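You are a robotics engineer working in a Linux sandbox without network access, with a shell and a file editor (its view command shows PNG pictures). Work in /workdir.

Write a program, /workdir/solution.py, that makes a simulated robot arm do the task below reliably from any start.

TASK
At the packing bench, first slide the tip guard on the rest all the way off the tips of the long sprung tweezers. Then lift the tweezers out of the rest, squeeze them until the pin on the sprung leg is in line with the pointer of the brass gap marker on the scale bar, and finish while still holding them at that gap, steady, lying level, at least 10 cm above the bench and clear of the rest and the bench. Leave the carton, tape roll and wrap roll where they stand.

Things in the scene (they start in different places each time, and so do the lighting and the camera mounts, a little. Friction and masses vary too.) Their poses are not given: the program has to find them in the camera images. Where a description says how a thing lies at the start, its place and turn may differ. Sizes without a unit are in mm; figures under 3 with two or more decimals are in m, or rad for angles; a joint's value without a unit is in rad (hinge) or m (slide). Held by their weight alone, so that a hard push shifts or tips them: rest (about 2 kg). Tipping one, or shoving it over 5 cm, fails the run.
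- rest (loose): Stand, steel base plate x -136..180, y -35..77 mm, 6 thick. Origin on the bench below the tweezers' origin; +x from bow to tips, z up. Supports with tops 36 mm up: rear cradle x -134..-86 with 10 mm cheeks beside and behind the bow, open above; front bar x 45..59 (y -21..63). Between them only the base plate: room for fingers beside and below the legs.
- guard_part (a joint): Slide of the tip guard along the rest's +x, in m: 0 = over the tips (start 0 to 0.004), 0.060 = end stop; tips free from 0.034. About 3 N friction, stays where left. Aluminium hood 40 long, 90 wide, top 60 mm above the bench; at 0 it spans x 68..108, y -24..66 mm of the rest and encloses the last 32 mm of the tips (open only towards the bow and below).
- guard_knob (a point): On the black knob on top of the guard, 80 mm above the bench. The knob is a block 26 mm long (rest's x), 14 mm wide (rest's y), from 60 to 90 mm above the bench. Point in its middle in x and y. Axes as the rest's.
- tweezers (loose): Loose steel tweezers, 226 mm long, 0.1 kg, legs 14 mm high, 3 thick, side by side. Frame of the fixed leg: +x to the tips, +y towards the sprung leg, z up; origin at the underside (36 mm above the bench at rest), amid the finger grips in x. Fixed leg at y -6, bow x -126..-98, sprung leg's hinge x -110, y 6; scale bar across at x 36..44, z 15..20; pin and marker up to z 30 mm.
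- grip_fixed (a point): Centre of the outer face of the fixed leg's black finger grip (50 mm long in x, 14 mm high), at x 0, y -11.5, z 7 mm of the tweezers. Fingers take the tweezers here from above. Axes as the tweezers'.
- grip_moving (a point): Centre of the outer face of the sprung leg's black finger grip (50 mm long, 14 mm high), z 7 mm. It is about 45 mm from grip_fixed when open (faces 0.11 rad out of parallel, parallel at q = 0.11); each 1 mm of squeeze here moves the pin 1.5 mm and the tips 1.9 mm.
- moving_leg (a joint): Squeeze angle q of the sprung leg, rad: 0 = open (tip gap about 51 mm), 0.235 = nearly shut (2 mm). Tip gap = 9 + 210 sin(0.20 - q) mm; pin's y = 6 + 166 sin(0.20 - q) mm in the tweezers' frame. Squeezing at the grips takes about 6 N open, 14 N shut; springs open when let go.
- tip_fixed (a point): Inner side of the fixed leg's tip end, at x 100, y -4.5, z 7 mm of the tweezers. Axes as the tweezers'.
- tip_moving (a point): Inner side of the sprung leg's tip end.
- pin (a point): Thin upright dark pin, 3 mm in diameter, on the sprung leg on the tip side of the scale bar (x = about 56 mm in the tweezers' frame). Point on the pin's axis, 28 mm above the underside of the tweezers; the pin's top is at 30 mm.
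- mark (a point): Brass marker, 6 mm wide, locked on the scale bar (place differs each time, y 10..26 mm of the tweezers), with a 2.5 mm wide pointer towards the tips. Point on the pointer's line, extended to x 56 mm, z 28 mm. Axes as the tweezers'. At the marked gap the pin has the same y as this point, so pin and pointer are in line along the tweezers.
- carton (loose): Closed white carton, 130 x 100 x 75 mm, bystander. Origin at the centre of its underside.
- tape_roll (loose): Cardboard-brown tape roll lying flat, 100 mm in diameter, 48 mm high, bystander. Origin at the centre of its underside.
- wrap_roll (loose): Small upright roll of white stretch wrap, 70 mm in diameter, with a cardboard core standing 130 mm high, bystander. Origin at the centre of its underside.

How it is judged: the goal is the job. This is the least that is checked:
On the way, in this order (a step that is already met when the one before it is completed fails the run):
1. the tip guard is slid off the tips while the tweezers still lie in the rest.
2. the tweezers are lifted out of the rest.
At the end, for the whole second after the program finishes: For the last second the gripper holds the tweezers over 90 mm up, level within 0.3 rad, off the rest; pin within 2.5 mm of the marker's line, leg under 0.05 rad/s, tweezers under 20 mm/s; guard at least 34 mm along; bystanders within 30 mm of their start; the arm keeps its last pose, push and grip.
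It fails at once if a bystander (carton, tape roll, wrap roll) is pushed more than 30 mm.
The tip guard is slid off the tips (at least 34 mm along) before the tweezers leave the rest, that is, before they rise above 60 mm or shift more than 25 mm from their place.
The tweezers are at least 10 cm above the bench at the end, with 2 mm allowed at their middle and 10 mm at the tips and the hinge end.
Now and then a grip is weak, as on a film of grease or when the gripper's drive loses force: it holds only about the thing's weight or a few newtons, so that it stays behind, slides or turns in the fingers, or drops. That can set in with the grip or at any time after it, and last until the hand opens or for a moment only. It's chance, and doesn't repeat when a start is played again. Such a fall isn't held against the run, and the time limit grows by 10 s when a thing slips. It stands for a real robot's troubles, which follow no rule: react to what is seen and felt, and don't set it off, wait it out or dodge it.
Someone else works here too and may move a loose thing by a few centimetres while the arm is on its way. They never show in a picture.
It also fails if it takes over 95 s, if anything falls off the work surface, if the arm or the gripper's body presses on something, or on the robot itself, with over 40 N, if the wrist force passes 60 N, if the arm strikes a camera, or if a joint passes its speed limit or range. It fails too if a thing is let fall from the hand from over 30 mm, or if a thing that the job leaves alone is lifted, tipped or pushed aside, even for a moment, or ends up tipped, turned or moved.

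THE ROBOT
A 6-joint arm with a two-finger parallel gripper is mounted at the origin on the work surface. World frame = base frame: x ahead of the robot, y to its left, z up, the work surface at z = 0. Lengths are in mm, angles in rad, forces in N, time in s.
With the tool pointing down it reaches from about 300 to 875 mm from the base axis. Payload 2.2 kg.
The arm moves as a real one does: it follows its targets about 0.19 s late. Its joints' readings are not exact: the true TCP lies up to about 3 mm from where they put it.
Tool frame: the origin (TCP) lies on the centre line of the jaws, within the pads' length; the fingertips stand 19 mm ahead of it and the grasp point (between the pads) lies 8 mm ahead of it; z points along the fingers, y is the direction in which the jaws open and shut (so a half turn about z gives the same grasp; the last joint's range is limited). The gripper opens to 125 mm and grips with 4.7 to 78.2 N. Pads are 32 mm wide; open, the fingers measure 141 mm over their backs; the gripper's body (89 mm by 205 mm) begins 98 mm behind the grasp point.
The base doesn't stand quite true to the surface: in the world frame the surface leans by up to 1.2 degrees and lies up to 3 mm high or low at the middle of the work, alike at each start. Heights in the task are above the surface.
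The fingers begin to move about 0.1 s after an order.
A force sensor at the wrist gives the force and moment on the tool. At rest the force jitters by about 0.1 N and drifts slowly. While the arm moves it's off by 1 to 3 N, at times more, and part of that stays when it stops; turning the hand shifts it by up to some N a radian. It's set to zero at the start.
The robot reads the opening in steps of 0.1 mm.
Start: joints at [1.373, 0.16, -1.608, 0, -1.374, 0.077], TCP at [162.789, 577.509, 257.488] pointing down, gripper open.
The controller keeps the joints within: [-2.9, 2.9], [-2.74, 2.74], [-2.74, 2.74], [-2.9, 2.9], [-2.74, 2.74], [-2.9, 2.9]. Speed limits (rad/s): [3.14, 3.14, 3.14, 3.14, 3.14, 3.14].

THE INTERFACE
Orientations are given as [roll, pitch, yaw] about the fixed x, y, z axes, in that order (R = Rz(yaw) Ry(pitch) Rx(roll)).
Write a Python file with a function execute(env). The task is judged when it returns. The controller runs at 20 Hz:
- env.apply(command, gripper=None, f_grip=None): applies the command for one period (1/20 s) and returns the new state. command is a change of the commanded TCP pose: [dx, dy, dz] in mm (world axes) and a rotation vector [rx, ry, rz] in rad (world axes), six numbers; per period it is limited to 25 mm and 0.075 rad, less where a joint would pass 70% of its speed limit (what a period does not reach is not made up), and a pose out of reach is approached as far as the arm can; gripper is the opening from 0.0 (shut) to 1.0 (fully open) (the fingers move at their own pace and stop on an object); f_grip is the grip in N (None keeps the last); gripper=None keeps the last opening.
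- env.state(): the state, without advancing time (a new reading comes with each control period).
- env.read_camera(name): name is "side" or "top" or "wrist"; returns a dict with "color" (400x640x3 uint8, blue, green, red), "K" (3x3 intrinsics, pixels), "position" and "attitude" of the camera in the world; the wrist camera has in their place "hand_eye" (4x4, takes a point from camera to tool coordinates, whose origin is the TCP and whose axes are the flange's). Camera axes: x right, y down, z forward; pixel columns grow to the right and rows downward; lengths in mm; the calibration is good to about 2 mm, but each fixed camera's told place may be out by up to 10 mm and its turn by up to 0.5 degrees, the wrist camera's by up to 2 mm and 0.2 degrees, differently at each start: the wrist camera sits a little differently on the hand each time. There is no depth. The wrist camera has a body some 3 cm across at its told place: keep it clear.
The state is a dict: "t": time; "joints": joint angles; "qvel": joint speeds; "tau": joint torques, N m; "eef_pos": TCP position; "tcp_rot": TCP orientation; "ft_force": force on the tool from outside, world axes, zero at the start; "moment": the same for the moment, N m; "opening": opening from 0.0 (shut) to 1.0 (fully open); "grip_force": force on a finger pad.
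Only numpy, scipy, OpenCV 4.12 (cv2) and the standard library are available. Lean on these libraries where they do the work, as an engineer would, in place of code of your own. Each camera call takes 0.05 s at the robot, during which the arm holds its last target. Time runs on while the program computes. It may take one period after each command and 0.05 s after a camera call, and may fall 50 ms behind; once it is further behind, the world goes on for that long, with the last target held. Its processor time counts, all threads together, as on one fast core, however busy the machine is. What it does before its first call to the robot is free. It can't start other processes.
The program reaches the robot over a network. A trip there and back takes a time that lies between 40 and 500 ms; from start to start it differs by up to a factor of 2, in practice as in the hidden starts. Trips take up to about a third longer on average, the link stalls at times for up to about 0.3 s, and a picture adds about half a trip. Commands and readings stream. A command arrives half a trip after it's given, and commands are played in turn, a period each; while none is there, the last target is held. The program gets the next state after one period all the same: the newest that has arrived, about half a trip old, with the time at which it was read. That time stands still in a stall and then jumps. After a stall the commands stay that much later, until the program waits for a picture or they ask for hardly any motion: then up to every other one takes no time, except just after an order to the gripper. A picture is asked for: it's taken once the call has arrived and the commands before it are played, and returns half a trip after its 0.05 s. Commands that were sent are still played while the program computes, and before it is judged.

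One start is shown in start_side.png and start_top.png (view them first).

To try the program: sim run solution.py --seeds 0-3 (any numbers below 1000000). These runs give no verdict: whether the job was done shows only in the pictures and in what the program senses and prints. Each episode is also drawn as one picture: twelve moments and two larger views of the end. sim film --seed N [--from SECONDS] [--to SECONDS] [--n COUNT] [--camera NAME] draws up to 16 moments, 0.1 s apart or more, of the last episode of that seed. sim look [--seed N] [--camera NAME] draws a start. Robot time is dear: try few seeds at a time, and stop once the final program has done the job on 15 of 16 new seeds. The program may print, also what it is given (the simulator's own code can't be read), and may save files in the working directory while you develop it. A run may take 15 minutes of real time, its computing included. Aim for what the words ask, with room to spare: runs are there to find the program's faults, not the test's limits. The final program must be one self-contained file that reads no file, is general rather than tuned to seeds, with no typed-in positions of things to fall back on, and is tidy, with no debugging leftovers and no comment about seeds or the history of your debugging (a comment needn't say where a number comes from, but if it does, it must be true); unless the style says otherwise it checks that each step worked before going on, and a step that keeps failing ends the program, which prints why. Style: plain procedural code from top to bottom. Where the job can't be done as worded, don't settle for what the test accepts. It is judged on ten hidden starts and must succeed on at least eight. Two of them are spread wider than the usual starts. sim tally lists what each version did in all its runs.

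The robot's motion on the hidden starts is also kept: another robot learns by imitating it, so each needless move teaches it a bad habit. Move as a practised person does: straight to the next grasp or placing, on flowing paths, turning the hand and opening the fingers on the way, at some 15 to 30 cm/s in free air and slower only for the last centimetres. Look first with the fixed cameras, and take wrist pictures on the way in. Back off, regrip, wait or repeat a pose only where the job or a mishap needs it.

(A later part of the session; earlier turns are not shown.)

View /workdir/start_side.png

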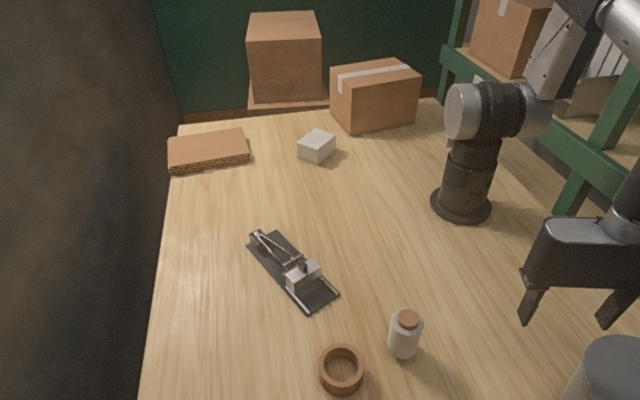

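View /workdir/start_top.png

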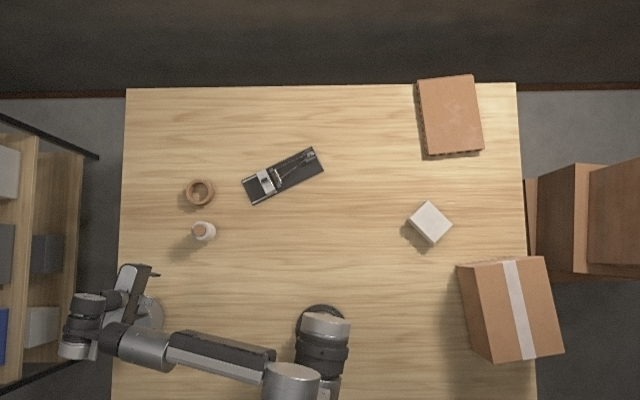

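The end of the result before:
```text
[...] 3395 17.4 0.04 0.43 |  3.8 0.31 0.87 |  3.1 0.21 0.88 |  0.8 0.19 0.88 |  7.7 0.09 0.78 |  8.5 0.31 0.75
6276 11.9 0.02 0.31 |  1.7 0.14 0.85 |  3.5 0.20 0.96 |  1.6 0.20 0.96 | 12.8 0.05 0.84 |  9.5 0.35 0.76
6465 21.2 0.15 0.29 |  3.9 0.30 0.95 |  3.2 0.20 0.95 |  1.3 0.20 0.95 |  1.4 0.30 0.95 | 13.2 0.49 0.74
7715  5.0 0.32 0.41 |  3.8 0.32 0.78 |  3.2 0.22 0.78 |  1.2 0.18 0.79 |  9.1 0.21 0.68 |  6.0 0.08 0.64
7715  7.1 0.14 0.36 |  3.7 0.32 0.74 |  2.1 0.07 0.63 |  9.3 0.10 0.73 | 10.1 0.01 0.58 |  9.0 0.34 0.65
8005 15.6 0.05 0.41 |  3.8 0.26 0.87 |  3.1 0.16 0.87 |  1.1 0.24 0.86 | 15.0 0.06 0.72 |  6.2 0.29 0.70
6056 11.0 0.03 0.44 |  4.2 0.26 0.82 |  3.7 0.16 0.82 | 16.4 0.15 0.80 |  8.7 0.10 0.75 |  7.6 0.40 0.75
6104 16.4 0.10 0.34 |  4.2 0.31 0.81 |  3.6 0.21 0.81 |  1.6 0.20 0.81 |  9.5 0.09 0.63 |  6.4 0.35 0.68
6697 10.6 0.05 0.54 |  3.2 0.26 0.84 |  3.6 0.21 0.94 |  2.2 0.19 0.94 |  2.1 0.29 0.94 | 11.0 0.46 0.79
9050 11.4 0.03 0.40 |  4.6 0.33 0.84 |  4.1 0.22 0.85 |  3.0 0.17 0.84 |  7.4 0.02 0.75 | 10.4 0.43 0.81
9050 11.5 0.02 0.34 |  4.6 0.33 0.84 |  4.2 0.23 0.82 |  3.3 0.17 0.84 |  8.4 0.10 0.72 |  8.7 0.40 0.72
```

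```bash
cd /workdir; python3 - <<'E'
s=open('solution.py').read()
a=s.index("    matches = [match_pattern(view, ridges");b=s.index("def see_mark")
s=s[:a]+'''    best = (None, q, -1.0)
    for guess in guesses:
        _, top = match_pattern(view, ridges, guess @ pose((0, 0, LEG_TOP)), partial(tweezer_pattern, q=q), 2, reach, turns)
        fit = fit_edges(view, tweezer_edges, top @ pose((0, 0, -LEG_TOP)), q, spread)
        if fit[2] > best[2] + 0.02:
            best = fit
    return best


'''+s[b:]
s=s.replace("from functools import lru_cache","from functools import lru_cache, partial")
s=s.replace("sought around each of the guessed poses.","sought around each guessed pose, likeliest first.")
open('solution.py','w').write(s)
s=open('t5.py').read()
s=s.replace("[expected], q","[expected@pose(rpy=(0,p,0)) for p in (0,-.3,.3)], q").replace("[e], q","[e@pose(rpy=(0,p,0)) for p in (0,-.3,.3)], q")
open('t5.py','w').write(s)
E
time python3 t5.py; python3 t5.py -0.6 -0.3 -0.2 0.2 0.3 0.45 0.6
```

```text
0401 37.9 [-1.616 -1.305 -0.208 -0.011 -0.031 -0.044] dq -0.0027 qual 0.93 pin-mark 0.48
0455 32.0 [-2.071 -0.228  1.102 -0.008  0.025 -0.003] dq 0.0004 qual 0.85 pin-mark 0.09
1135 28.3 [-2.223 -0.377 -1.105  0.008  0.005  0.033] dq -0.0000 qual 0.89 pin-mark 0.04
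3395 32.1 [-1.218  1.016 -0.073 -0.003 -0.004  0.033] dq 0.0063 qual 0.84 pin-mark -0.74
3395 32.7 [-1.657  0.659  0.394 -0.004  0.008  0.009] dq 0.0014 qual 0.88 pin-mark 0.76
6276 33.9 [-1.739 -0.482 -1.375 -0.004  0.002  0.005] dq 0.0021 qual 0.96 pin-mark 0.26
6465 31.7 [-1.549 -1.332 -0.011 -0.015 -0.002  0.006] dq -0.0003 qual 0.96 pin-mark 0.20
7715 37.3 [-1.575  1.148 -0.063 -0.007  0.017  0.016] dq 0.0061 qual 0.80 pin-mark -1.00
7715 38.0 [-1.541  0.955  0.297 -0.012  0.019  0.013] dq 0.0053 qual 0.74 pin-mark 0.15
8005 36.1 [-1.414 -0.751 -0.731 -0.026 -0.042 -0.034] dq -0.0037 qual 0.87 pin-mark 0.64
6056 37.5 [-1.63  -1.984  1.492 -0.016 -0.043 -0.038] dq -0.0023 qual 0.83 pin-mark 0.03
6104 33.1 [-1.791 -0.965  1.492 -0.026  0.005  0.009] dq 0.0010 qual 0.81 pin-mark -0.07
6697 35.7 [-1.397 -0.079  2.331 -0.018  0.013  0.016] dq 0.0063 qual 0.94 pin-mark -0.52
9050 37.5 [-1.332  1.89   2.472  0.004  0.024  0.03 ] dq 0.0107 qual 0.83 pin-mark -2.00
9050 39.0 [-1.276  1.739  2.859  0.002  0.029  0.023] dq 0.0114 qual 0.82 pin-mark -0.15
0401  6.0 0.57 0.91 |  4.0 0.27 0.91 |  3.3 0.17 0.91 |  1.4 0.23 0.93 |  1.5 0.33 0.92 |  2.1 0.48 0.93 |  2.9 0.63 0.92
0455  6.0 0.62 0.85 |  4.2 0.32 0.85 |  3.6 0.22 0.86 |  1.3 0.17 0.85 |  0.9 0.27 0.87 | 10.7 0.31 0.87 |  1.9 0.57 0.86
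1135  6.5 0.61 0.88 |  4.5 0.31 0.88 |  3.8 0.21 0.88 |  1.7 0.20 0.91 |  1.5 0.30 0.88 |  2.2 0.45 0.91 |  8.1 0.32 0.80
3395  5.3 0.60 0.84 |  3.4 0.30 0.84 |  2.8 0.20 0.84 |  1.0 0.20 0.84 |  1.3 0.30 0.84 |  2.3 0.45 0.84 |  8.9 0.31 0.76
3395  5.7 0.61 0.87 |  3.8 0.31 0.87 |  3.1 0.21 0.88 |  0.8 0.19 0.88 |  0.8 0.29 0.88 |  1.6 0.44 0.88 |  6.4 0.39 0.78
6276  1.7 0.44 0.85 |  4.2 0.30 0.96 |  3.5 0.20 0.96 |  1.6 0.20 0.96 |  1.8 0.30 0.96 |  2.4 0.45 0.96 | 11.4 0.25 0.84
6465  5.8 0.60 0.95 |  3.9 0.30 0.95 |  3.2 0.20 0.95 |  1.3 0.20 0.95 |  1.4 0.30 0.95 |  2.1 0.45 0.95 |  3.0 0.60 0.95
7715  5.7 0.62 0.78 |  3.8 0.32 0.78 |  3.2 0.22 0.80 |  1.2 0.18 0.79 |  1.3 0.28 0.80 |  2.0 0.43 0.80 |  6.0 0.08 0.64
7715  1.7 0.45 0.57 |  3.7 0.32 0.74 |  3.1 0.22 0.74 |  9.3 0.10 0.73 |  1.1 0.28 0.74 | 12.7 0.29 0.79 |  9.0 0.34 0.65
8005  5.8 0.56 0.87 |  3.8 0.26 0.87 |  3.1 0.16 0.87 |  1.1 0.24 0.86 |  1.4 0.34 0.87 |  2.1 0.49 0.86 | 13.6 0.24 0.72
6056  5.9 0.56 0.82 |  4.2 0.26 0.82 |  3.7 0.16 0.82 |  2.3 0.24 0.83 |  2.3 0.34 0.83 |  3.4 0.48 0.87 |  7.6 0.40 0.75
6104  5.8 0.61 0.81 |  4.2 0.31 0.81 |  3.6 0.21 0.81 |  1.6 0.20 0.81 |  1.6 0.30 0.81 |  1.7 0.45 0.81 |  6.4 0.35 0.68
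6697  2.4 0.51 0.75 |  4.0 0.31 0.94 |  3.6 0.21 0.94 |  2.2 0.19 0.94 |  2.1 0.29 0.94 |  2.3 0.44 0.94 |  2.8 0.59 0.94
9050  5.8 0.63 0.84 |  4.6 0.33 0.84 |  4.1 0.22 0.85 |  3.0 0.17 0.84 |  3.0 0.28 0.84 |  3.1 0.43 0.84 | 10.4 0.43 0.81
9050  5.8 0.63 0.83 |  4.6 0.33 0.84 |  4.2 0.23 0.82 |  3.3 0.17 0.84 |  3.2 0.27 0.84 |  3.3 0.42 0.84 |  8.7 0.40 0.72

real	0m6.058s
user	0m6.257s
sys	0m0.178s
```

```bash
cd /workdir; sim film --seed 13 --camera side --from 0 --to 5 --n 6;  sim film --seed 11 --camera side --from 0 --to 5 --n 6; ls -t pics | head -2; python3 -c "
import cv2,glob,os,numpy as np
f=sorted(glob.glob('pics/*'),key=os.path.getmtime)[-2:]
a=[cv2.imread(x) for x in f];print(a[0].shape);cv2.imwrite('m.png',np.vstack(a))"
```

View /workdir/m.png

```text
picture: /workdir/pics/part_0_13.png
picture: /workdir/pics/part_1_11.png
part_1_11.png
part_0_13.png
(600, 1200, 3)
```

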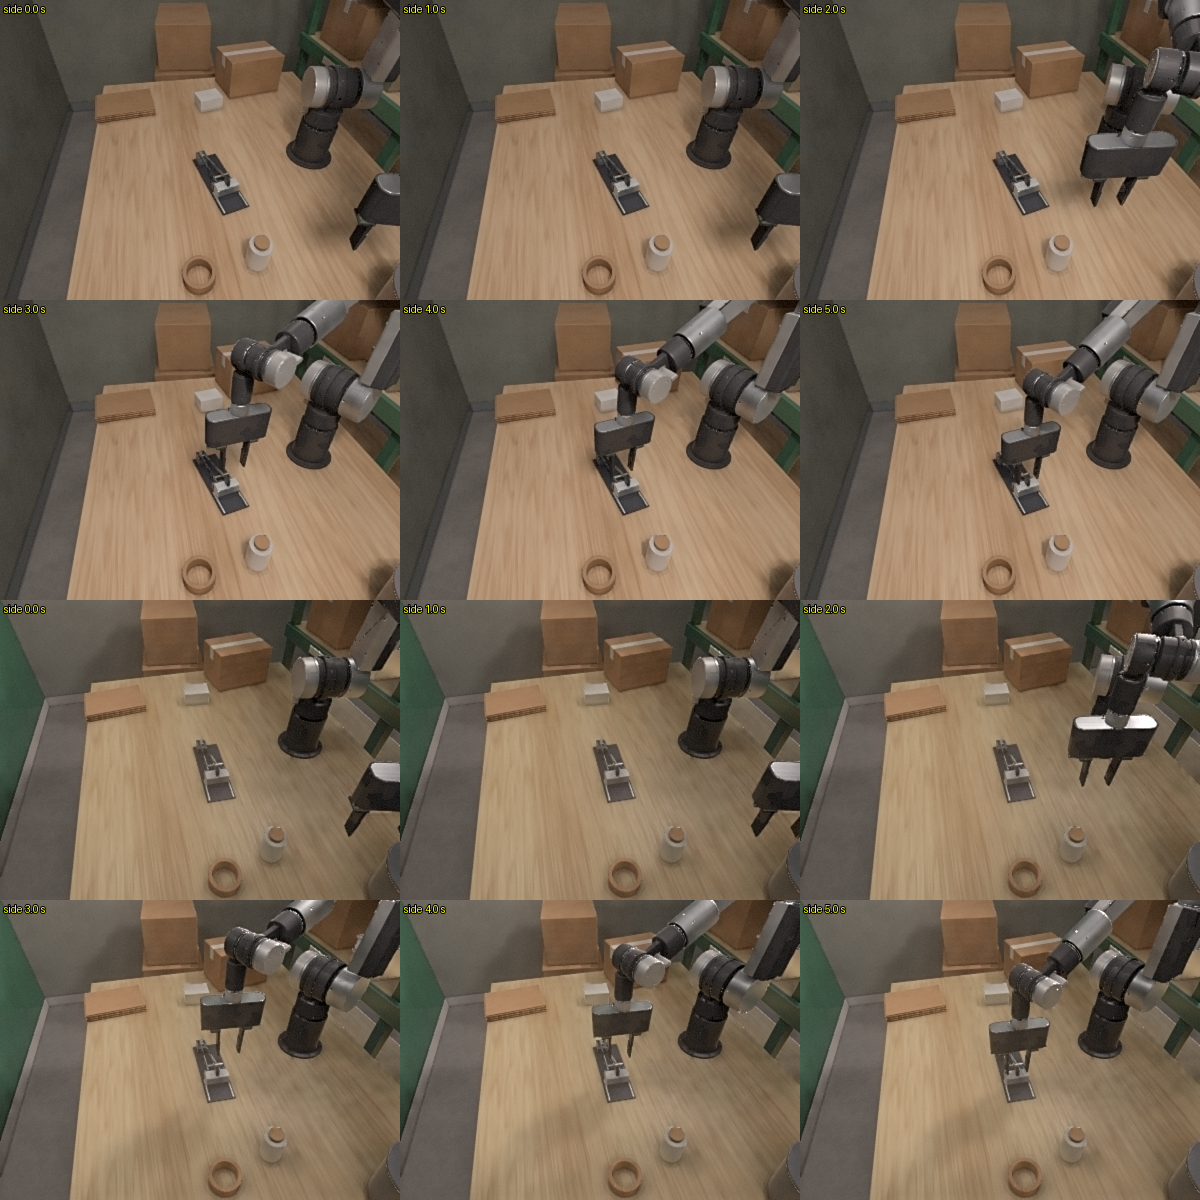

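```bash
cd /workdir; python3 - <<'E'
import re
s=open('solution.py').read()
s=re.sub(r'\n +print\("  (rest|seat|hand|again)".*','',s)
s=s.replace("OPEN_ANGLE, PIN_RADIUS = 0.20, 166.0\nOPEN_GAP, GAP_PER_RAD = 46.4, 112.0\n",
"OPEN_ANGLE, PARALLEL_Q, PIN_RADIUS = 0.20, 0.11, 166.0\nOPEN_GAP, GAP_PER_RAD = 46.4, 112.0  # finger gap on the grips at q = 0, and its fall with q\n")
s=s.replace("68.0, 40.0","68.0, 41.0").replace("55.0, 45.0","56.0, 45.0").replace("HOLD_HEIGHT = 118.0","DEEP, SHALLOW = 5.0, -3.0  # fingertips below the tweezers' underside, in the seat and out of it\nHOLD_HEIGHT = 120.0")
a=s.index("def look(");
s=s[:a]+'''def look(arm):
    """A wrist picture, taken when the arm has caught up with its target."""
    pause(arm, 0.25)
    for _ in range(TRIES):
        view = make_view(arm["env"].read_camera("wrist"), arm["env"].state())
        if separation(view["tool"], arm["target"])[0] < 3:
            return view
    arm["target"] = view["tool"]  # the controller did not take up the whole move
    return view


def gap_of(state):
    return state["opening"] * STROKE


def move_fingers(arm, gap, force, speed):
    """Ramp the fingers to gap and return the state once they are there or stopped by a thing."""
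    start = gap_of(arm["env"].state())
    for between in np.linspace(start, gap, int(abs(gap - start) / speed / PERIOD) + 2)[1:]:
        send(arm, arm["target"], between, force)
    for _ in range(round(1.5 / PERIOD)):
        state = send(arm, arm["target"])
        if abs(gap_of(state) - gap) < 0.7 or state["grip_force"] > 0.8 * force:
            break
    return send(arm, arm["target"])


def yield_to_grip(arm, state):
    """Make the place where the gripped thing holds the hand the target, to relieve both."""
    target = arm["target"].copy()
    target[:3, 3] = state["eef_pos"]
    send(arm, target)


def blocked(state):
    return np.linalg.norm(state["ft_force"]) > 25


# ---------------------------------------------------------------- the guard

def find_rest(env):
    for _ in range(TRIES):
        rest = see_rest_from_top(make_view(env.read_camera("top"), env.state()))
        if rest is not None:
            return rest
    raise StepFailed("the top camera does not show the rest")


def approach_guard(arm, rest):
    """Go to just above the knob and return the rest's pose and the slide as seen from there."""
    for _ in range(TRIES):
        hover = hand_at(rest, (60, KNOB_Y, 135))
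        headroom = min(separation(arm["target"], hover)[0] / 4, 110)
        glide(arm, hover, 280, [above(hover, headroom)], APPROACH_GAP)
        seen, slide, quality = see_rest(look(arm), rest)
        distance, angle = separation(seen, rest)
        if quality > GOOD_FIT and distance < 45 and angle < 0.2:
            return seen, slide
        if quality > GOOD_FIT / 2:
            rest = seen
    raise StepFailed("the wrist camera does not show the rest clearly")


def pull_knob(arm, rest, slide):
    """Grip the knob, draw it along the rest to just short of the end stop and let go."""
    grip = hand_at(rest, (KNOB_X + slide, KNOB_Y, HOOD_TOP + 10 + FINGERTIP))
    glide(arm, grip, 150, [above(grip, 35)])
    pause(arm, 0.1)
    state = move_fingers(arm, KNOB_WIDTH - 8, KNOB_FORCE, 200)
    yield_to_grip(arm, state)
    if abs(gap_of(state) - KNOB_WIDTH) < 3 and not blocked(state):
        glide(arm, arm["target"] @ pose((SLIDE_GOAL - slide, 0, 0)), 110)
        pause(arm, 0.1)
    pause(arm, 0.15, APPROACH_GAP)


def open_guard(arm, rest):
    """Slide the guard off the tips. Returns the tweezers' pose in the rest and the marker's y."""
    for _ in range(TRIES):
        rest, slide = approach_guard(arm, rest)
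        if slide < SLIDE_GOAL - 5:
            pull_knob(arm, rest, slide)
        glide(arm, hand_at(rest, (15, 8, 125)), 220, [above(arm["target"], 50)])
        view = look(arm)
        seat, _, quality = see_tweezers(view, [rest @ pose((0, 0, SEAT_HEIGHT))], 0.0, 60, 0.3, SPREAD_SEATED)
        if quality < GOOD_FIT:
            why = "the tweezers are not seen in the rest"
        else:
            seat = levelled(seat, (0, 0, LEG_TOP))
            rest = seat @ pose((0, 0, -SEAT_HEIGHT))
            mark = see_mark(view, seat, *MARK_RANGE)
            if guard_slide(view, rest) < SLIDE_ENOUGH:
                why = "the guard is not off the tips"
            elif mark is None:
                why = "the marker is not seen"
            else:
                return seat, mark
        print("Setback:", why)
    raise StepFailed(why)


# ---------------------------------------------------------------- the tweezers

def grip_on(tweezers, gap, depth):
    """The hand's pose on the finger grips, its pads turned half way between their two faces."""
    skew = (PARALLEL_Q - q_for_gap(gap)) / 2
    return hand_at(tweezers @ pose((0, FIXED_GRIP_Y + gap / 2, 0), (0, 0, skew)), (0, 0, FINGERTIP - depth))


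def grip_over(seat, height, depth):
    """The hand's pose with the tweezers at a height over their seat, legs amid the front bar."""
    swung = seat @ pose((HINGE_X, 0, height), (0, 0, 0.03)) @ pose((-HINGE_X, 0, 0))
    return grip_on(swung, CARRY_GAP, depth)


def holds_spring(state, gap):
    return state["grip_force"] > 4 and abs(gap_of(state) - gap) < 1.5


def take_tweezers(arm, tweezers, depth):
    """Close lightly on the finger grips; tells whether the spring is felt."""
    grip = grip_on(tweezers, CARRY_GAP, depth)
    glide(arm, grip, 160, [place(grip, (0, 0, -45))])
    pause(arm, 0.1)
    state = move_fingers(arm, CARRY_GAP, SQUEEZE_FORCE, 90)
    yield_to_grip(arm, state)
    return holds_spring(state, CARRY_GAP) and not blocked(state)


def squeeze_to_mark(arm, mark, depth):
    """Squeeze until pin and pointer are seen in line and steady. Returns what went wrong, or None."""
    gap = gap_for_q(q_for_pin(mark))
    state = move_fingers(arm, gap, SQUEEZE_FORCE, 25)
    last_seen = None
    for _ in range(2 * TRIES):
        if not holds_spring(state, gap):
            return "the fingers lost their hold on the tweezers"
        view = look(arm)
        expected = view["tool"] @ np.linalg.inv(grip_on(np.eye(4), gap, depth))
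        guesses = [expected @ pose(rpy=(0, pitch, 0)) for pitch in (0, -0.3, 0.3)]
        tweezers, q, quality = see_tweezers(view, guesses, q_for_gap(gap), 14, 0.1, SPREAD_HELD)
        if quality < GOOD_FIT or tilt_of(tweezers) > 0.15 or separation(tweezers, expected)[0] > 8:
            return "the tweezers slipped in the fingers"
        mark = see_mark(view, tweezers, mark, mark) or mark
        error = pin_y(q) - mark
        tips = place(tweezers, (TIP_END, 0, 0))
        steady = last_seen is not None and np.linalg.norm(tips - last_seen) < 3
        last_seen = tips
        state = send(arm, arm["target"])
        if abs(error) > PIN_TOLERANCE:
            gap += gap_for_q(q_for_pin(mark)) - gap_for_q(q)
            state = move_fingers(arm, gap, SQUEEZE_FORCE, 25)
        elif steady and holds_spring(state, gap):
            print(f"Holding the tweezers at the mark: pin {error:+.1f} mm off, tilt {tilt_of(tweezers):.2f} rad.")
            return None
    return "the tweezers do not stay steady with the pin on the pointer's line"


def let_go(arm, seat, depth):
    """Open the hand, first lowering raised tweezers to their seat.

    The fingertips stop just above where the legs would lie, as the tweezers may drop out on the way.
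    """
    low = grip_over(seat, LEG_TOP + depth + 1, depth)
    if arm["env"].state()["grip_force"] > 0.5 and arm["target"][2, 3] > low[2, 3] + 25:
        glide(arm, low, 120, gap=CARRY_GAP)
        pause(arm, 0.15)
    move_fingers(arm, APPROACH_GAP, SQUEEZE_FORCE, 120)


def find_tweezers_again(arm, seat):
    """Find the tweezers wherever they came to lie, in a picture taken from right above them."""
    heights_and_pitches = [(0, 0), (-15, -0.2), (-15, 0.2), (3 - SEAT_HEIGHT, 0), (15, -0.1)]
    lying = seat
    for _ in range(TRIES):
        viewpoint = hand_at(levelled(lying), (-30, 8, 125))
        glide(arm, viewpoint, 200, [(*arm["target"][:2, 3], viewpoint[2, 3])])
        guesses = [pose((*lying[:2, 3], seat[2, 3] + height), (0, pitch, yaw_of(lying)))
                   for height, pitch in heights_and_pitches]
        tweezers, _, quality = see_tweezers(look(arm), guesses, 0.0, 90, 0.5, SPREAD_LYING)
        distance, angle = separation(levelled(tweezers), levelled(lying))
        if quality > GOOD_FIT and distance < 25 and angle < 0.2:
            return tweezers
        if quality > GOOD_FIT / 2:
            lying = tweezers
    raise StepFailed("the tweezers are not found lying flat")


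def hold_at_mark(arm, seat, mark):
    """Lift the tweezers over their seat and squeeze them; after a slip take them anew."""
    tweezers, depth = seat, DEEP
    for attempt in range(TRIES):
        if attempt:
            let_go(arm, seat, depth)
            tweezers = find_tweezers_again(arm, seat)
            distance, angle = separation(tweezers, seat)
            depth = DEEP if distance < 12 and angle < 0.15 else SHALLOW
        if take_tweezers(arm, tweezers, depth):
            raised = grip_over(seat, HOLD_HEIGHT - SEAT_HEIGHT, depth)
            glide(arm, raised, 160, [(*arm["target"][:2, 3], raised[2, 3])])
            why = squeeze_to_mark(arm, mark, depth)
            if why is None:
                return
        else:
            why = "the fingers do not get a firm hold on the grips"
        print("Setback:", why)
    raise StepFailed(why)


def execute(env):
    arm = {"env": env, "target": pose(START_POSITION, (np.pi, 0, START_YAW))}
    try:
        rest = find_rest(env)
        seat, mark = open_guard(arm, rest)
        hold_at_mark(arm, seat, mark)
    except StepFailed as failure:
        print("Stopped:", failure)
'''
s=s.replace('''GOOD_FIT = 0.6
''','''
# Model fits: the least share of edge points that must fit, and the expected errors of the
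# start values (x, y, z, roll, pitch, yaw, joint)
GOOD_FIT = 0.6
SPREAD_REST = (10, 10, 6, 0.01, 0.01, 0.05, 10)
SPREAD_SEATED = (5, 5, 1.5, 0.005, 0.005, 0.05, 0.001)
SPREAD_HELD = (5, 5, 3, 0.01, 0.15, 0.05, 0.003)
SPREAD_LYING = (5, 5, 15, 0.1, 0.15, 0.05, 0.001)
''')
s=s.replace('''guard_slide(view, rest),
                                     (10, 10, 6, 0.01, 0.01, 0.05, 10))''','guard_slide(view, rest), SPREAD_REST)')
open('solution.py','w').write(s)
E
cat > trace.py <<'E'

def _P(T): return np.r_[T[:3,3].round(1),Rotation.from_matrix(T[:3,:3]).as_euler('xyz').round(3)]
np.set_printoptions(suppress=True,linewidth=170)
_st=see_tweezers
def see_tweezers(view,guesses,q,*a):
    r=_st(view,guesses,q,*a); print('   tw',_P(np.linalg.inv(guesses[0])@r[0]),'dq %.4f qual %.2f'%(r[1]-q,r[2])); return r
_sr=see_rest
def see_rest(view,g):
    r=_sr(view,g); print('   rest',_P(np.linalg.inv(g)@r[0]),'slide %.1f qual %.2f'%r[1:]); return r
E
cat > expC.py <<'E'

import os,glob
_squeeze=squeeze_to_mark
_n=[0]
for _k in range(99):
    try: os.close(os.open('d/lock%d'%_k,os.O_CREAT|os.O_EXCL)); break
    except FileExistsError: pass
_cases=CASES
_case=_cases[_k%len(_cases)]
_fr=find_rest
def find_rest(env):
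    r=_fr(env); return r@pose((30*(-1)**_k,35*(-1)**(_k//2),0),(0,0,0.2*(-1)**_k))
def squeeze_to_mark(arm,mark,depth):
    _n[0]+=1
    if _n[0]==1:
        print('case',_case)
        if _case=='weak':
            global SQUEEZE_FORCE
            SQUEEZE_FORCE=4.7; r=_squeeze(arm,mark,depth); SQUEEZE_FORCE=30.; return r
        T=arm['target']
        glide(arm,T@pose(_case[:3],_case[3:]),100); pause(arm,.3); pause(arm,.6,52); glide(arm,pose((0,0,10))@arm['target'],100);glide(arm,T,100)
    return _squeeze(arm,mark,depth)
E
rm -f d/lock*; (cat solution.py trace.py; sed "s/CASES/['weak',(0,0,0,0,0.6,0),(0,-18,0,0,0.3,0.1),(0,110,0,0,0,0.3)]/" expC.py; cat harness.py) > dev.py; sim run dev.py --seeds 17-20; python3 mont.py 4
```

View /workdir/m.png

```text
seed 17: ran (32.24 s, 1.56 s of it while the program computed)
  peaks (forces smoothed over 0.04 s; joint_speed as a share of its limit): {'wrist_N': 7.63, 'joint_speed': 0.22}
  printed:
       rest [-28.3    24.6    -0.8     0.      0.     -0.213] slide 4.2 qual 0.98
       rest [-0.1    0.2    0.4    0.     0.    -0.001] slide 4.3 qual 0.90
       tw [-0.6    0.1   -0.2   -0.001  0.015  0.001] dq -0.0007 qual 0.95
    case (0, -18, 0, 0, 0.3, 0.1)
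    Setback: the fingers lost their hold on the tweezers
       tw [ 3.7   17.2   -9.6    0.085 -0.166 -0.28 ] dq 0.0001 qual 0.98
       tw [ 0.5   -0.    -9.9    0.102 -0.169 -0.002] dq -0.0002 qual 0.98
       tw [-3.     0.3   -2.2   -0.015 -0.024 -0.036] dq -0.0062 qual 0.83
       tw [-3.1    0.1   -1.7   -0.025 -0.019 -0.035] dq -0.0063 qual 0.82
    Holding the tweezers at the mark: pin -0.2 mm off, tilt 0.03 rad.
    d/r_1799214574434.pkl
seed 18: ran (34.83 s, 2.27 s of it while the program computed)
  peaks (forces smoothed over 0.04 s; joint_speed as a share of its limit): {'wrist_N': 10.13, 'joint_speed': 0.18}
  printed:
       rest [27.3   37.1   -1.6    0.     0.     0.204] slide -14.0 qual 0.72
       rest [-16.2     1.2     0.3     0.      0.      0.002] slide 2.7 qual 0.93
       tw [ 1.9    0.6    0.3    0.     0.01  -0.006] dq -0.0001 qual 0.92
    case (0, 110, 0, 0, 0, 0.3)
    Setback: the fingers lost their hold on the tweezers
       tw [ 12.3   -55.2    38.5     0.066   0.254  -0.108] dq 0.0007 qual 0.59
       tw [  0.1   -51.6   -39.2    -0.025   0.003  -0.165] dq -0.0020 qual 0.87
       tw [ -0.4     0.8   -38.3     0.017   0.004   0.007] dq -0.0029 qual 0.92
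       tw [-2.8   -0.1   -2.     0.01  -0.03  -0.044] dq -0.0102 qual 0.95
       tw [-2.9   -0.4   -0.8    0.    -0.017 -0.042] dq -0.0101 qual 0.94
    Holding the tweezers at the mark: pin +0.9 mm off, tilt 0.02 rad.
    d/r_1799214578140.pkl
seed 19: ran (26.83 s, 0.86 s of it while the program computed)
  peaks (forces smoothed over 0.04 s; joint_speed as a share of its limit): {'wrist_N': 9.36, 'joint_speed': 0.18}
  printed:
       rest [-46.1   -21.4    -4.      0.      0.     -0.193] slide 1.3 qual 0.96
       rest [-0.4    0.8   -0.3    0.     0.    -0.002] slide 1.6 qual 0.93
       tw [-1.     0.4    1.    -0.005  0.009 -0.   ] dq 0.0002 qual 0.96
    case weak
    Setback: the fingers lost their hold on the tweezers
       tw [ 1.     0.2    4.6   -0.041  0.044 -0.035] dq 0.0010 qual 0.98
       tw [-1.    -0.    -3.9   -0.012 -0.084 -0.025] dq -0.0016 qual 0.88
       tw [-0.9   -0.    -3.7   -0.015 -0.086 -0.024] dq -0.0010 qual 0.88
    Holding the tweezers at the mark: pin +0.5 mm off, tilt 0.09 rad.
    d/r_1799214568414.pkl
seed 20: ran (31.15 s, 0.93 s of it while the program computed)
  peaks (forces smoothed over 0.04 s; joint_speed as a share of its limit): {'wrist_N': 7.74, 'joint_speed': 0.26}
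  printed:
       rest [ 47.5  -31.8   -1.9    0.     0.     0.19] slide 4.0 qual 1.00
       rest [ 0.5    0.1    1.7    0.     0.    -0.001] slide 3.9 qual 0.91
       tw [-0.8    0.2   -1.3   -0.001  0.02  -0.002] dq -0.0005 qual 0.98
    case (0, 0, 0, 0, 0.6, 0)
    Setback: the fingers lost their hold on the tweezers
       tw [15.1    3.    -1.7    0.041 -0.003  0.013] dq -0.0010 qual 0.94
       tw [-1.6   -0.2    0.1   -0.011  0.009 -0.028] dq -0.0065 qual 0.79
       tw [-1.6   -0.2    0.2   -0.011  0.011 -0.027] dq -0.0065 qual 0.77
    Holding the tweezers at the mark: pin -0.2 mm off, tilt 0.02 rad.
    d/r_1799214571999.pkl
seed 17 drawn, picture: /workdir/pics/film_22_17.png
seed 18 drawn, picture: /workdir/pics/film_22_18.png
seed 19 drawn, picture: /workdir/pics/film_22_19.png
seed 20 drawn, picture: /workdir/pics/film_22_20.png
4 run
```

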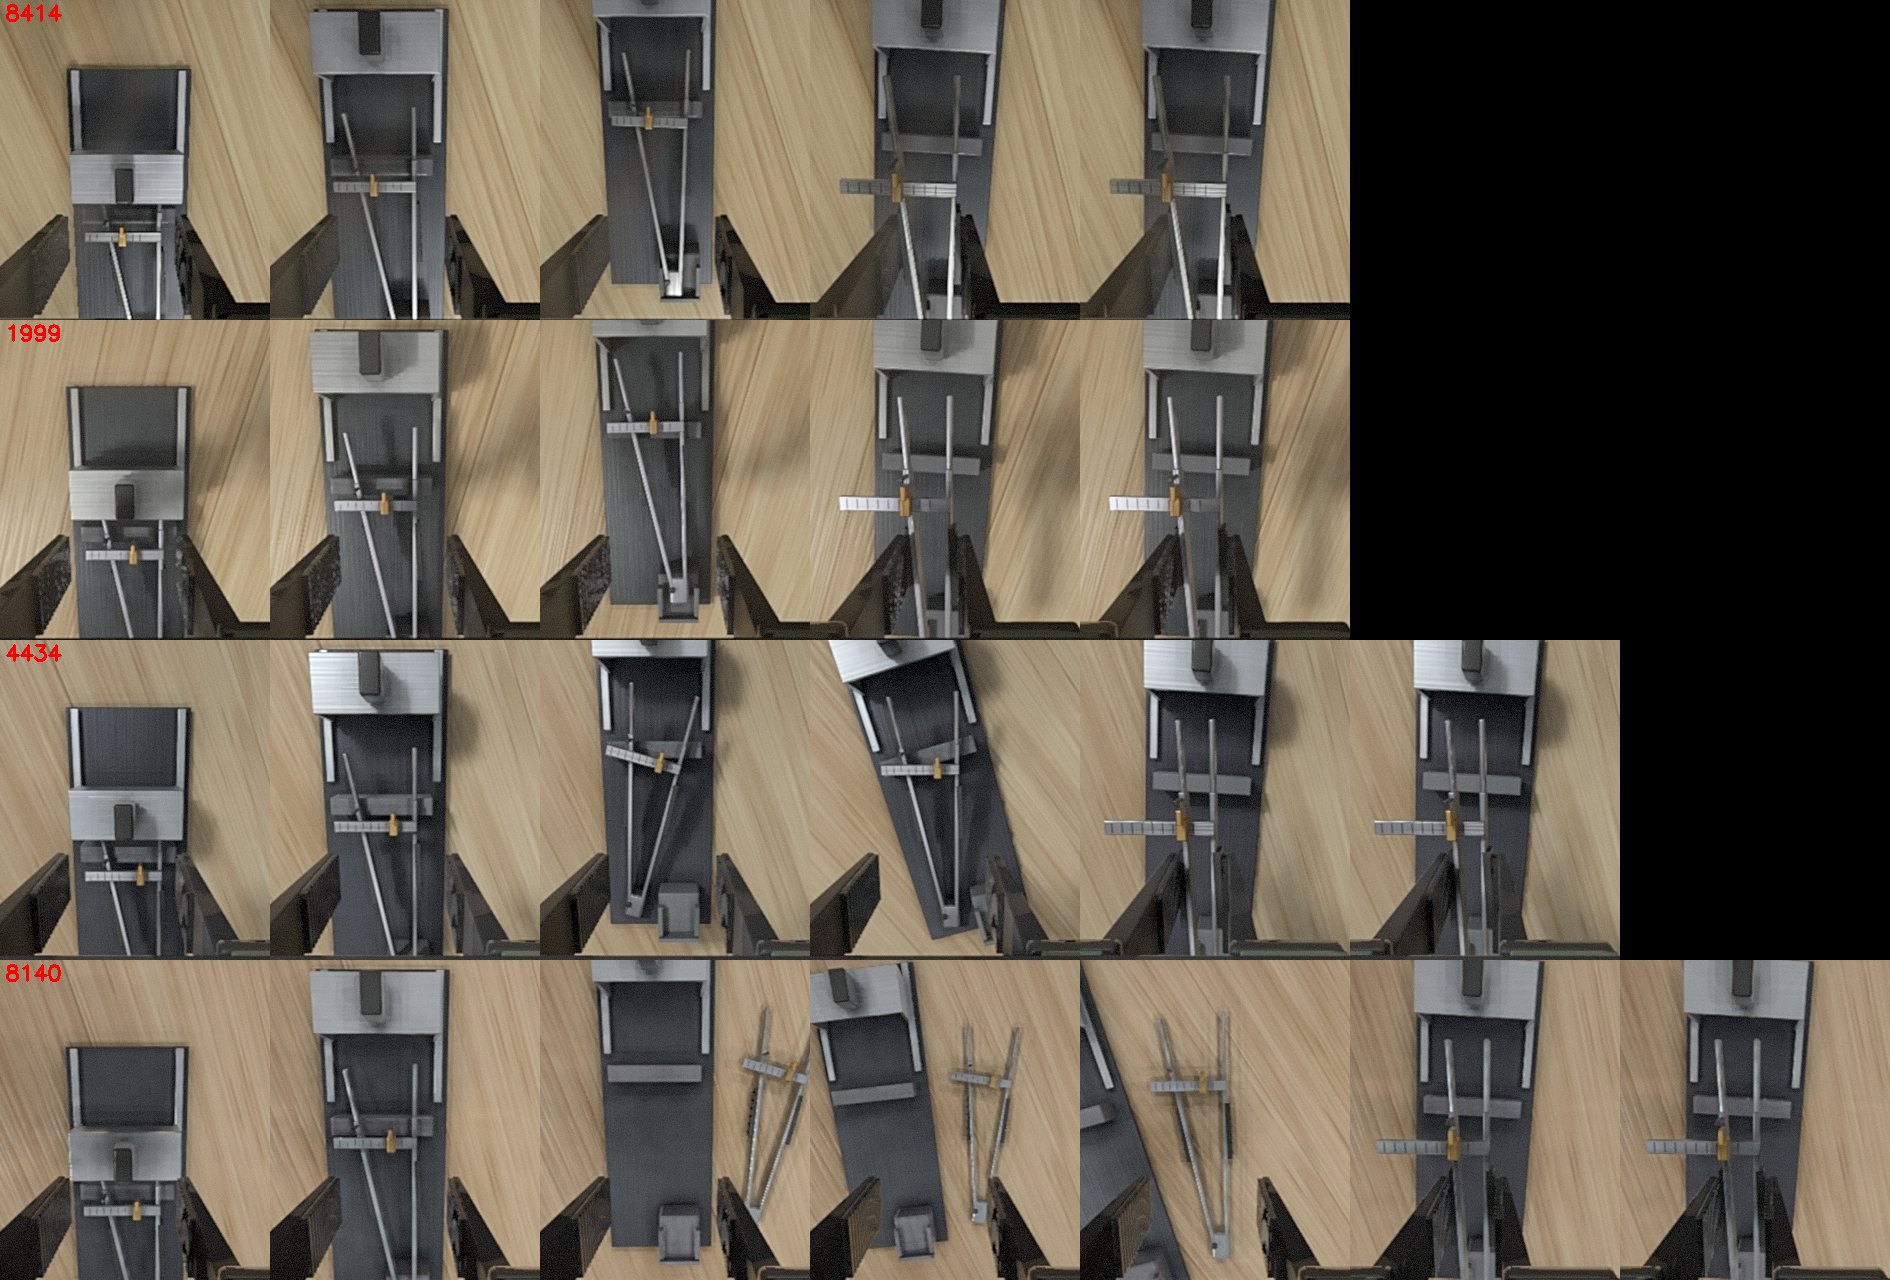

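```bash
cd /workdir; cat > t6.py <<'E'
from t4 import *
log,pics=pickle.load(open('d/r_1799214578140.pkl','rb'))
i,n,c,s0,s1=pics[1];v=make_view(c,s1)
g=levelled(v['tool']@np.linalg.inv(hand_at(np.eye(4),(60,21,135))))
sc,plate=match_plate(v,g@pose(PLATE_MIDDLE),4,80,np.linspace(-.4,.4,21));r0=plate@pose(-PLATE_MIDDLE);print(sc,P(np.linalg.inv(g)@r0),guard_slide(v,r0))
T,s,q=see_rest(v,g);im=c['color'].copy()
for p in project(v,place(T,rest_edges(s)[:,:3])): cv2.circle(im,tuple(p.round().astype(int)),1,(0,255,0),-1)
wood=np.percentile(v['tint'][v['seen']>0],75);grey=np.clip(2-4*v['tint']/wood,-1,1)*v['seen']
cv2.imwrite('m.png',np.hstack([im,cv2.cvtColor((grey*127+127).astype(np.uint8),cv2.COLOR_GRAY2BGR)]))
E
python3 t6.py
```

View /workdir/m.png

```text
0.5768017768859863 [16.611 36.048  0.     0.     0.     0.2  ] -4.0
```

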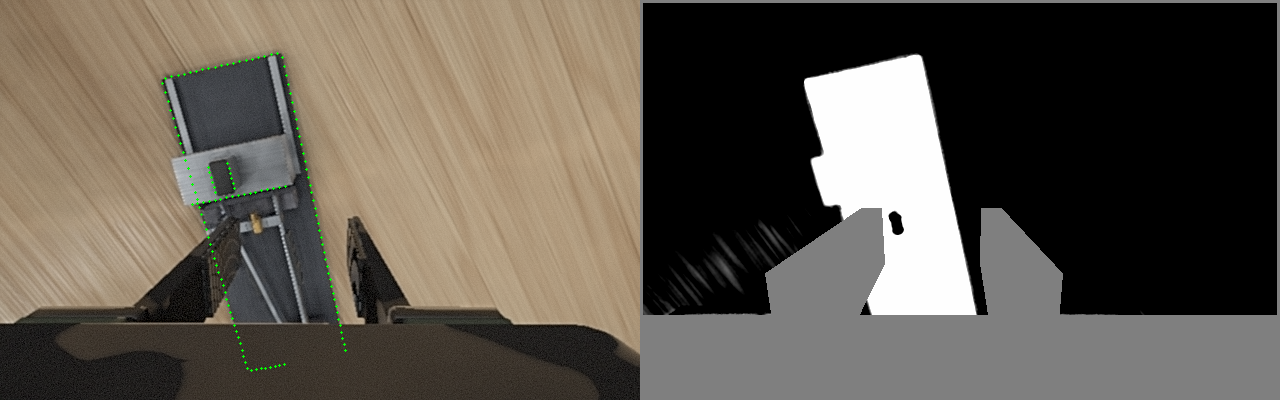

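```bash
cd /workdir; python3 - <<'E'
s=open('solution.py').read()
s=s.replace('''    plate, rim = outside < 0, (outside >= 0) & (outside < 25)
    return plate / plate.sum() - rim / rim.sum()
''','''    return np.select([outside < -20, outside < 0, outside < 22], [0.3, 1.0, -1.0])
''')
s=s.replace('''        if quality > GOOD_FIT and distance < 45 and angle < 0.2:
            return seen''','''        if quality > GOOD_FIT and distance < 45 and angle < 0.2 and -3 < slide < GUARD_STOP + 3:
            return seen''')
s=s.replace("HOOD_X, HOOD_TOP = (68.0, 108.0), 60.0","HOOD_X, HOOD_TOP, GUARD_STOP = (68.0, 108.0), 60.0, 60.0")
s=s.replace('''    """The hand's pose on the finger grips, its pads turned half way between their two faces."""
    skew = (PARALLEL_Q - q_for_gap(gap)) / 2
    return hand_at(tweezers @ pose((0, FIXED_GRIP_Y + gap / 2, 0), (0, 0, skew)), (0, 0, FINGERTIP - depth))''','''    """The hand's pose on the finger grips, its pads turned a little towards the sprung leg's face."""
    return hand_at(tweezers @ pose((0, FIXED_GRIP_Y + gap / 2, 0), (0, 0, 0.013)), (0, 0, FINGERTIP - depth))''')
s=s.replace("OPEN_ANGLE, PARALLEL_Q, PIN_RADIUS = 0.20, 0.11, 166.0","OPEN_ANGLE, PIN_RADIUS = 0.20, 166.0")
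s=s.replace('''            tweezers = find_tweezers_again(arm, seat)
            distance, angle = separation(tweezers, seat)
            depth = DEEP if distance < 12 and angle < 0.15 else SHALLOW
''','''            tweezers, depth = find_tweezers_again(arm, seat), SHALLOW
            if separation(tweezers, seat)[0] < 12 and tilt_of(tweezers) < 0.1:
                tweezers, depth = pose((*tweezers[:2, 3], seat[2, 3]), (0, 0, yaw_of(tweezers))), DEEP
''')
open('solution.py','w').write(s)
E
for s in $(seq 200 259); do sim look --seed $s --camera top; done | tail -1
cat > t7.py <<'E'
from t4 import *
import solution
log,pics,o,a=pickle.load(open(sorted(glob.glob('d/p1_*'))[0],'rb'));top=pics[0][2]
r=[];ims=[]
for i in range(8,120):
    top['color']=cv2.imread(f'pics/look_{i}.png');v=make_view(top,None)
    sc,pl=match_plate(v,pose((560,0,6)),8,380,np.arange(0,np.pi,.1));g=see_rest_from_top(v)
    poly=project(v,place(g,[(195,-50,6),(-150,-50,6),(-150,92,6),(195,92,6)])).astype(np.int32)
    im=top['color'].copy();cv2.polylines(im,[poly],False,(0,255,0));ims.append(im[70:300,140:500])
    cv2.fillConvexPoly(v['tint'],poly,.25);sc2,p2=match_plate(v,pose((560,0,6)),8,380,np.arange(0,np.pi,.1))
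    r.append((sc,sc2,*p2[:2,3],*P(g)[[0,1,5]]))
r=np.array(r);k=np.argsort(r[:,0]-r[:,1]);print(r[k[:8]]);print(r.min(0),r.max(0));d=r[:,6]-np.arctan2(r[:,5],r[:,4]);print(d.min(),d.max())
cv2.imwrite('m.png',np.vstack([np.hstack([ims[i] for i in k[j:j+5]]) for j in (0,5)]))
rng=np.random.default_rng(0)
for f in sorted(glob.glob('d/r_*'))[2:]:
    log,pics=pickle.load(open(f,'rb'));i,n,c,s0,s1=pics[1];v=make_view(c,s1)
    g=levelled(v['tool']@np.linalg.inv(hand_at(np.eye(4),(60,21,135))))
    R=[see_rest(v,g@pose(rng.uniform(-1,1,3)*(20,20,3),(0,0,rng.uniform(-.1,.1)))) for _ in range(6)]
    A=np.array([[*place(T,(88+s,21,80)),s,q] for T,s,q in R]);print(f[-8:-4],A.mean(0)[2:],np.ptp(A,axis=0))
E
python3 t7.py
```

View /workdir/m.png

```text
picture: /workdir/pics/look_119.png
[[   0.469    0.257  480.    -376.     601.207 -201.793    1.575]
 [   0.576    0.282  392.    -368.     481.516 -132.312    1.45 ]
 [   0.574    0.27   480.    -376.     667.391  -55.43     1.5  ]
 [   0.59     0.277  416.    -376.     599.706  -12.203    1.65 ]
 [   0.468    0.129  432.    -376.     545.369 -105.859    1.175]
 [   0.47     0.13   336.     376.     534.188  -54.193    2.025]
 [   0.569    0.224  408.    -376.     639.706  115.797    1.65 ]
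 [   0.479    0.132  248.     368.     543.616  149.838    1.4  ]]
[   0.468    0.101  184.    -376.     428.992 -256.386    0.75 ] [  0.835   0.389 936.    376.    685.013 166.052   2.5  ]
0.7857475668940932 2.42905463177528
6269 [75.734  4.449  0.937] [0.003 0.011 0.042 0.027 0.   ]
0401 [73.95   0.349  0.932] [0.145 0.036 0.065 0.067 0.01 ]
0455 [78.426  4.762  0.837] [0.004 0.005 0.011 0.019 0.   ]
1135 [78.91   3.791  0.938] [0.004 0.011 0.051 0.024 0.   ]
3395 [77.147  1.594  0.879] [0.003 0.007 0.029 0.021 0.   ]
6276 [76.081  4.704  0.959] [0.002 0.013 0.052 0.017 0.   ]
6465 [77.304  0.693  0.86 ] [0.005 0.014 0.061 0.051 0.011]
7715 [76.627  3.554  0.919] [0.004 0.011 0.038 0.02  0.011]
8005 [77.157  3.786  0.989] [0.003 0.015 0.036 0.033 0.   ]
6056 [76.557  3.997  0.925] [0.129 0.02  0.145 0.037 0.022]
6104 [76.693  0.676  0.933] [0.013 0.014 0.043 0.03  0.022]
6697 [77.415 -0.139  1.   ] [0.002 0.007 0.03  0.029 0.   ]
9050 [78.723  3.055  0.967] [0.01  0.007 0.025 0.021 0.   ]
8414 [75.799  1.229  0.954] [0.578 0.063 0.445 0.25  0.029]
1999 [78.091  3.957  1.   ] [0.068 0.029 0.079 0.049 0.   ]
4434 [79.166  4.104  0.975] [0.031 0.049 0.153 0.099 0.   ]
8140 [78.453  2.915  0.941] [0.024 0.013 0.077 0.148 0.   ]
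```

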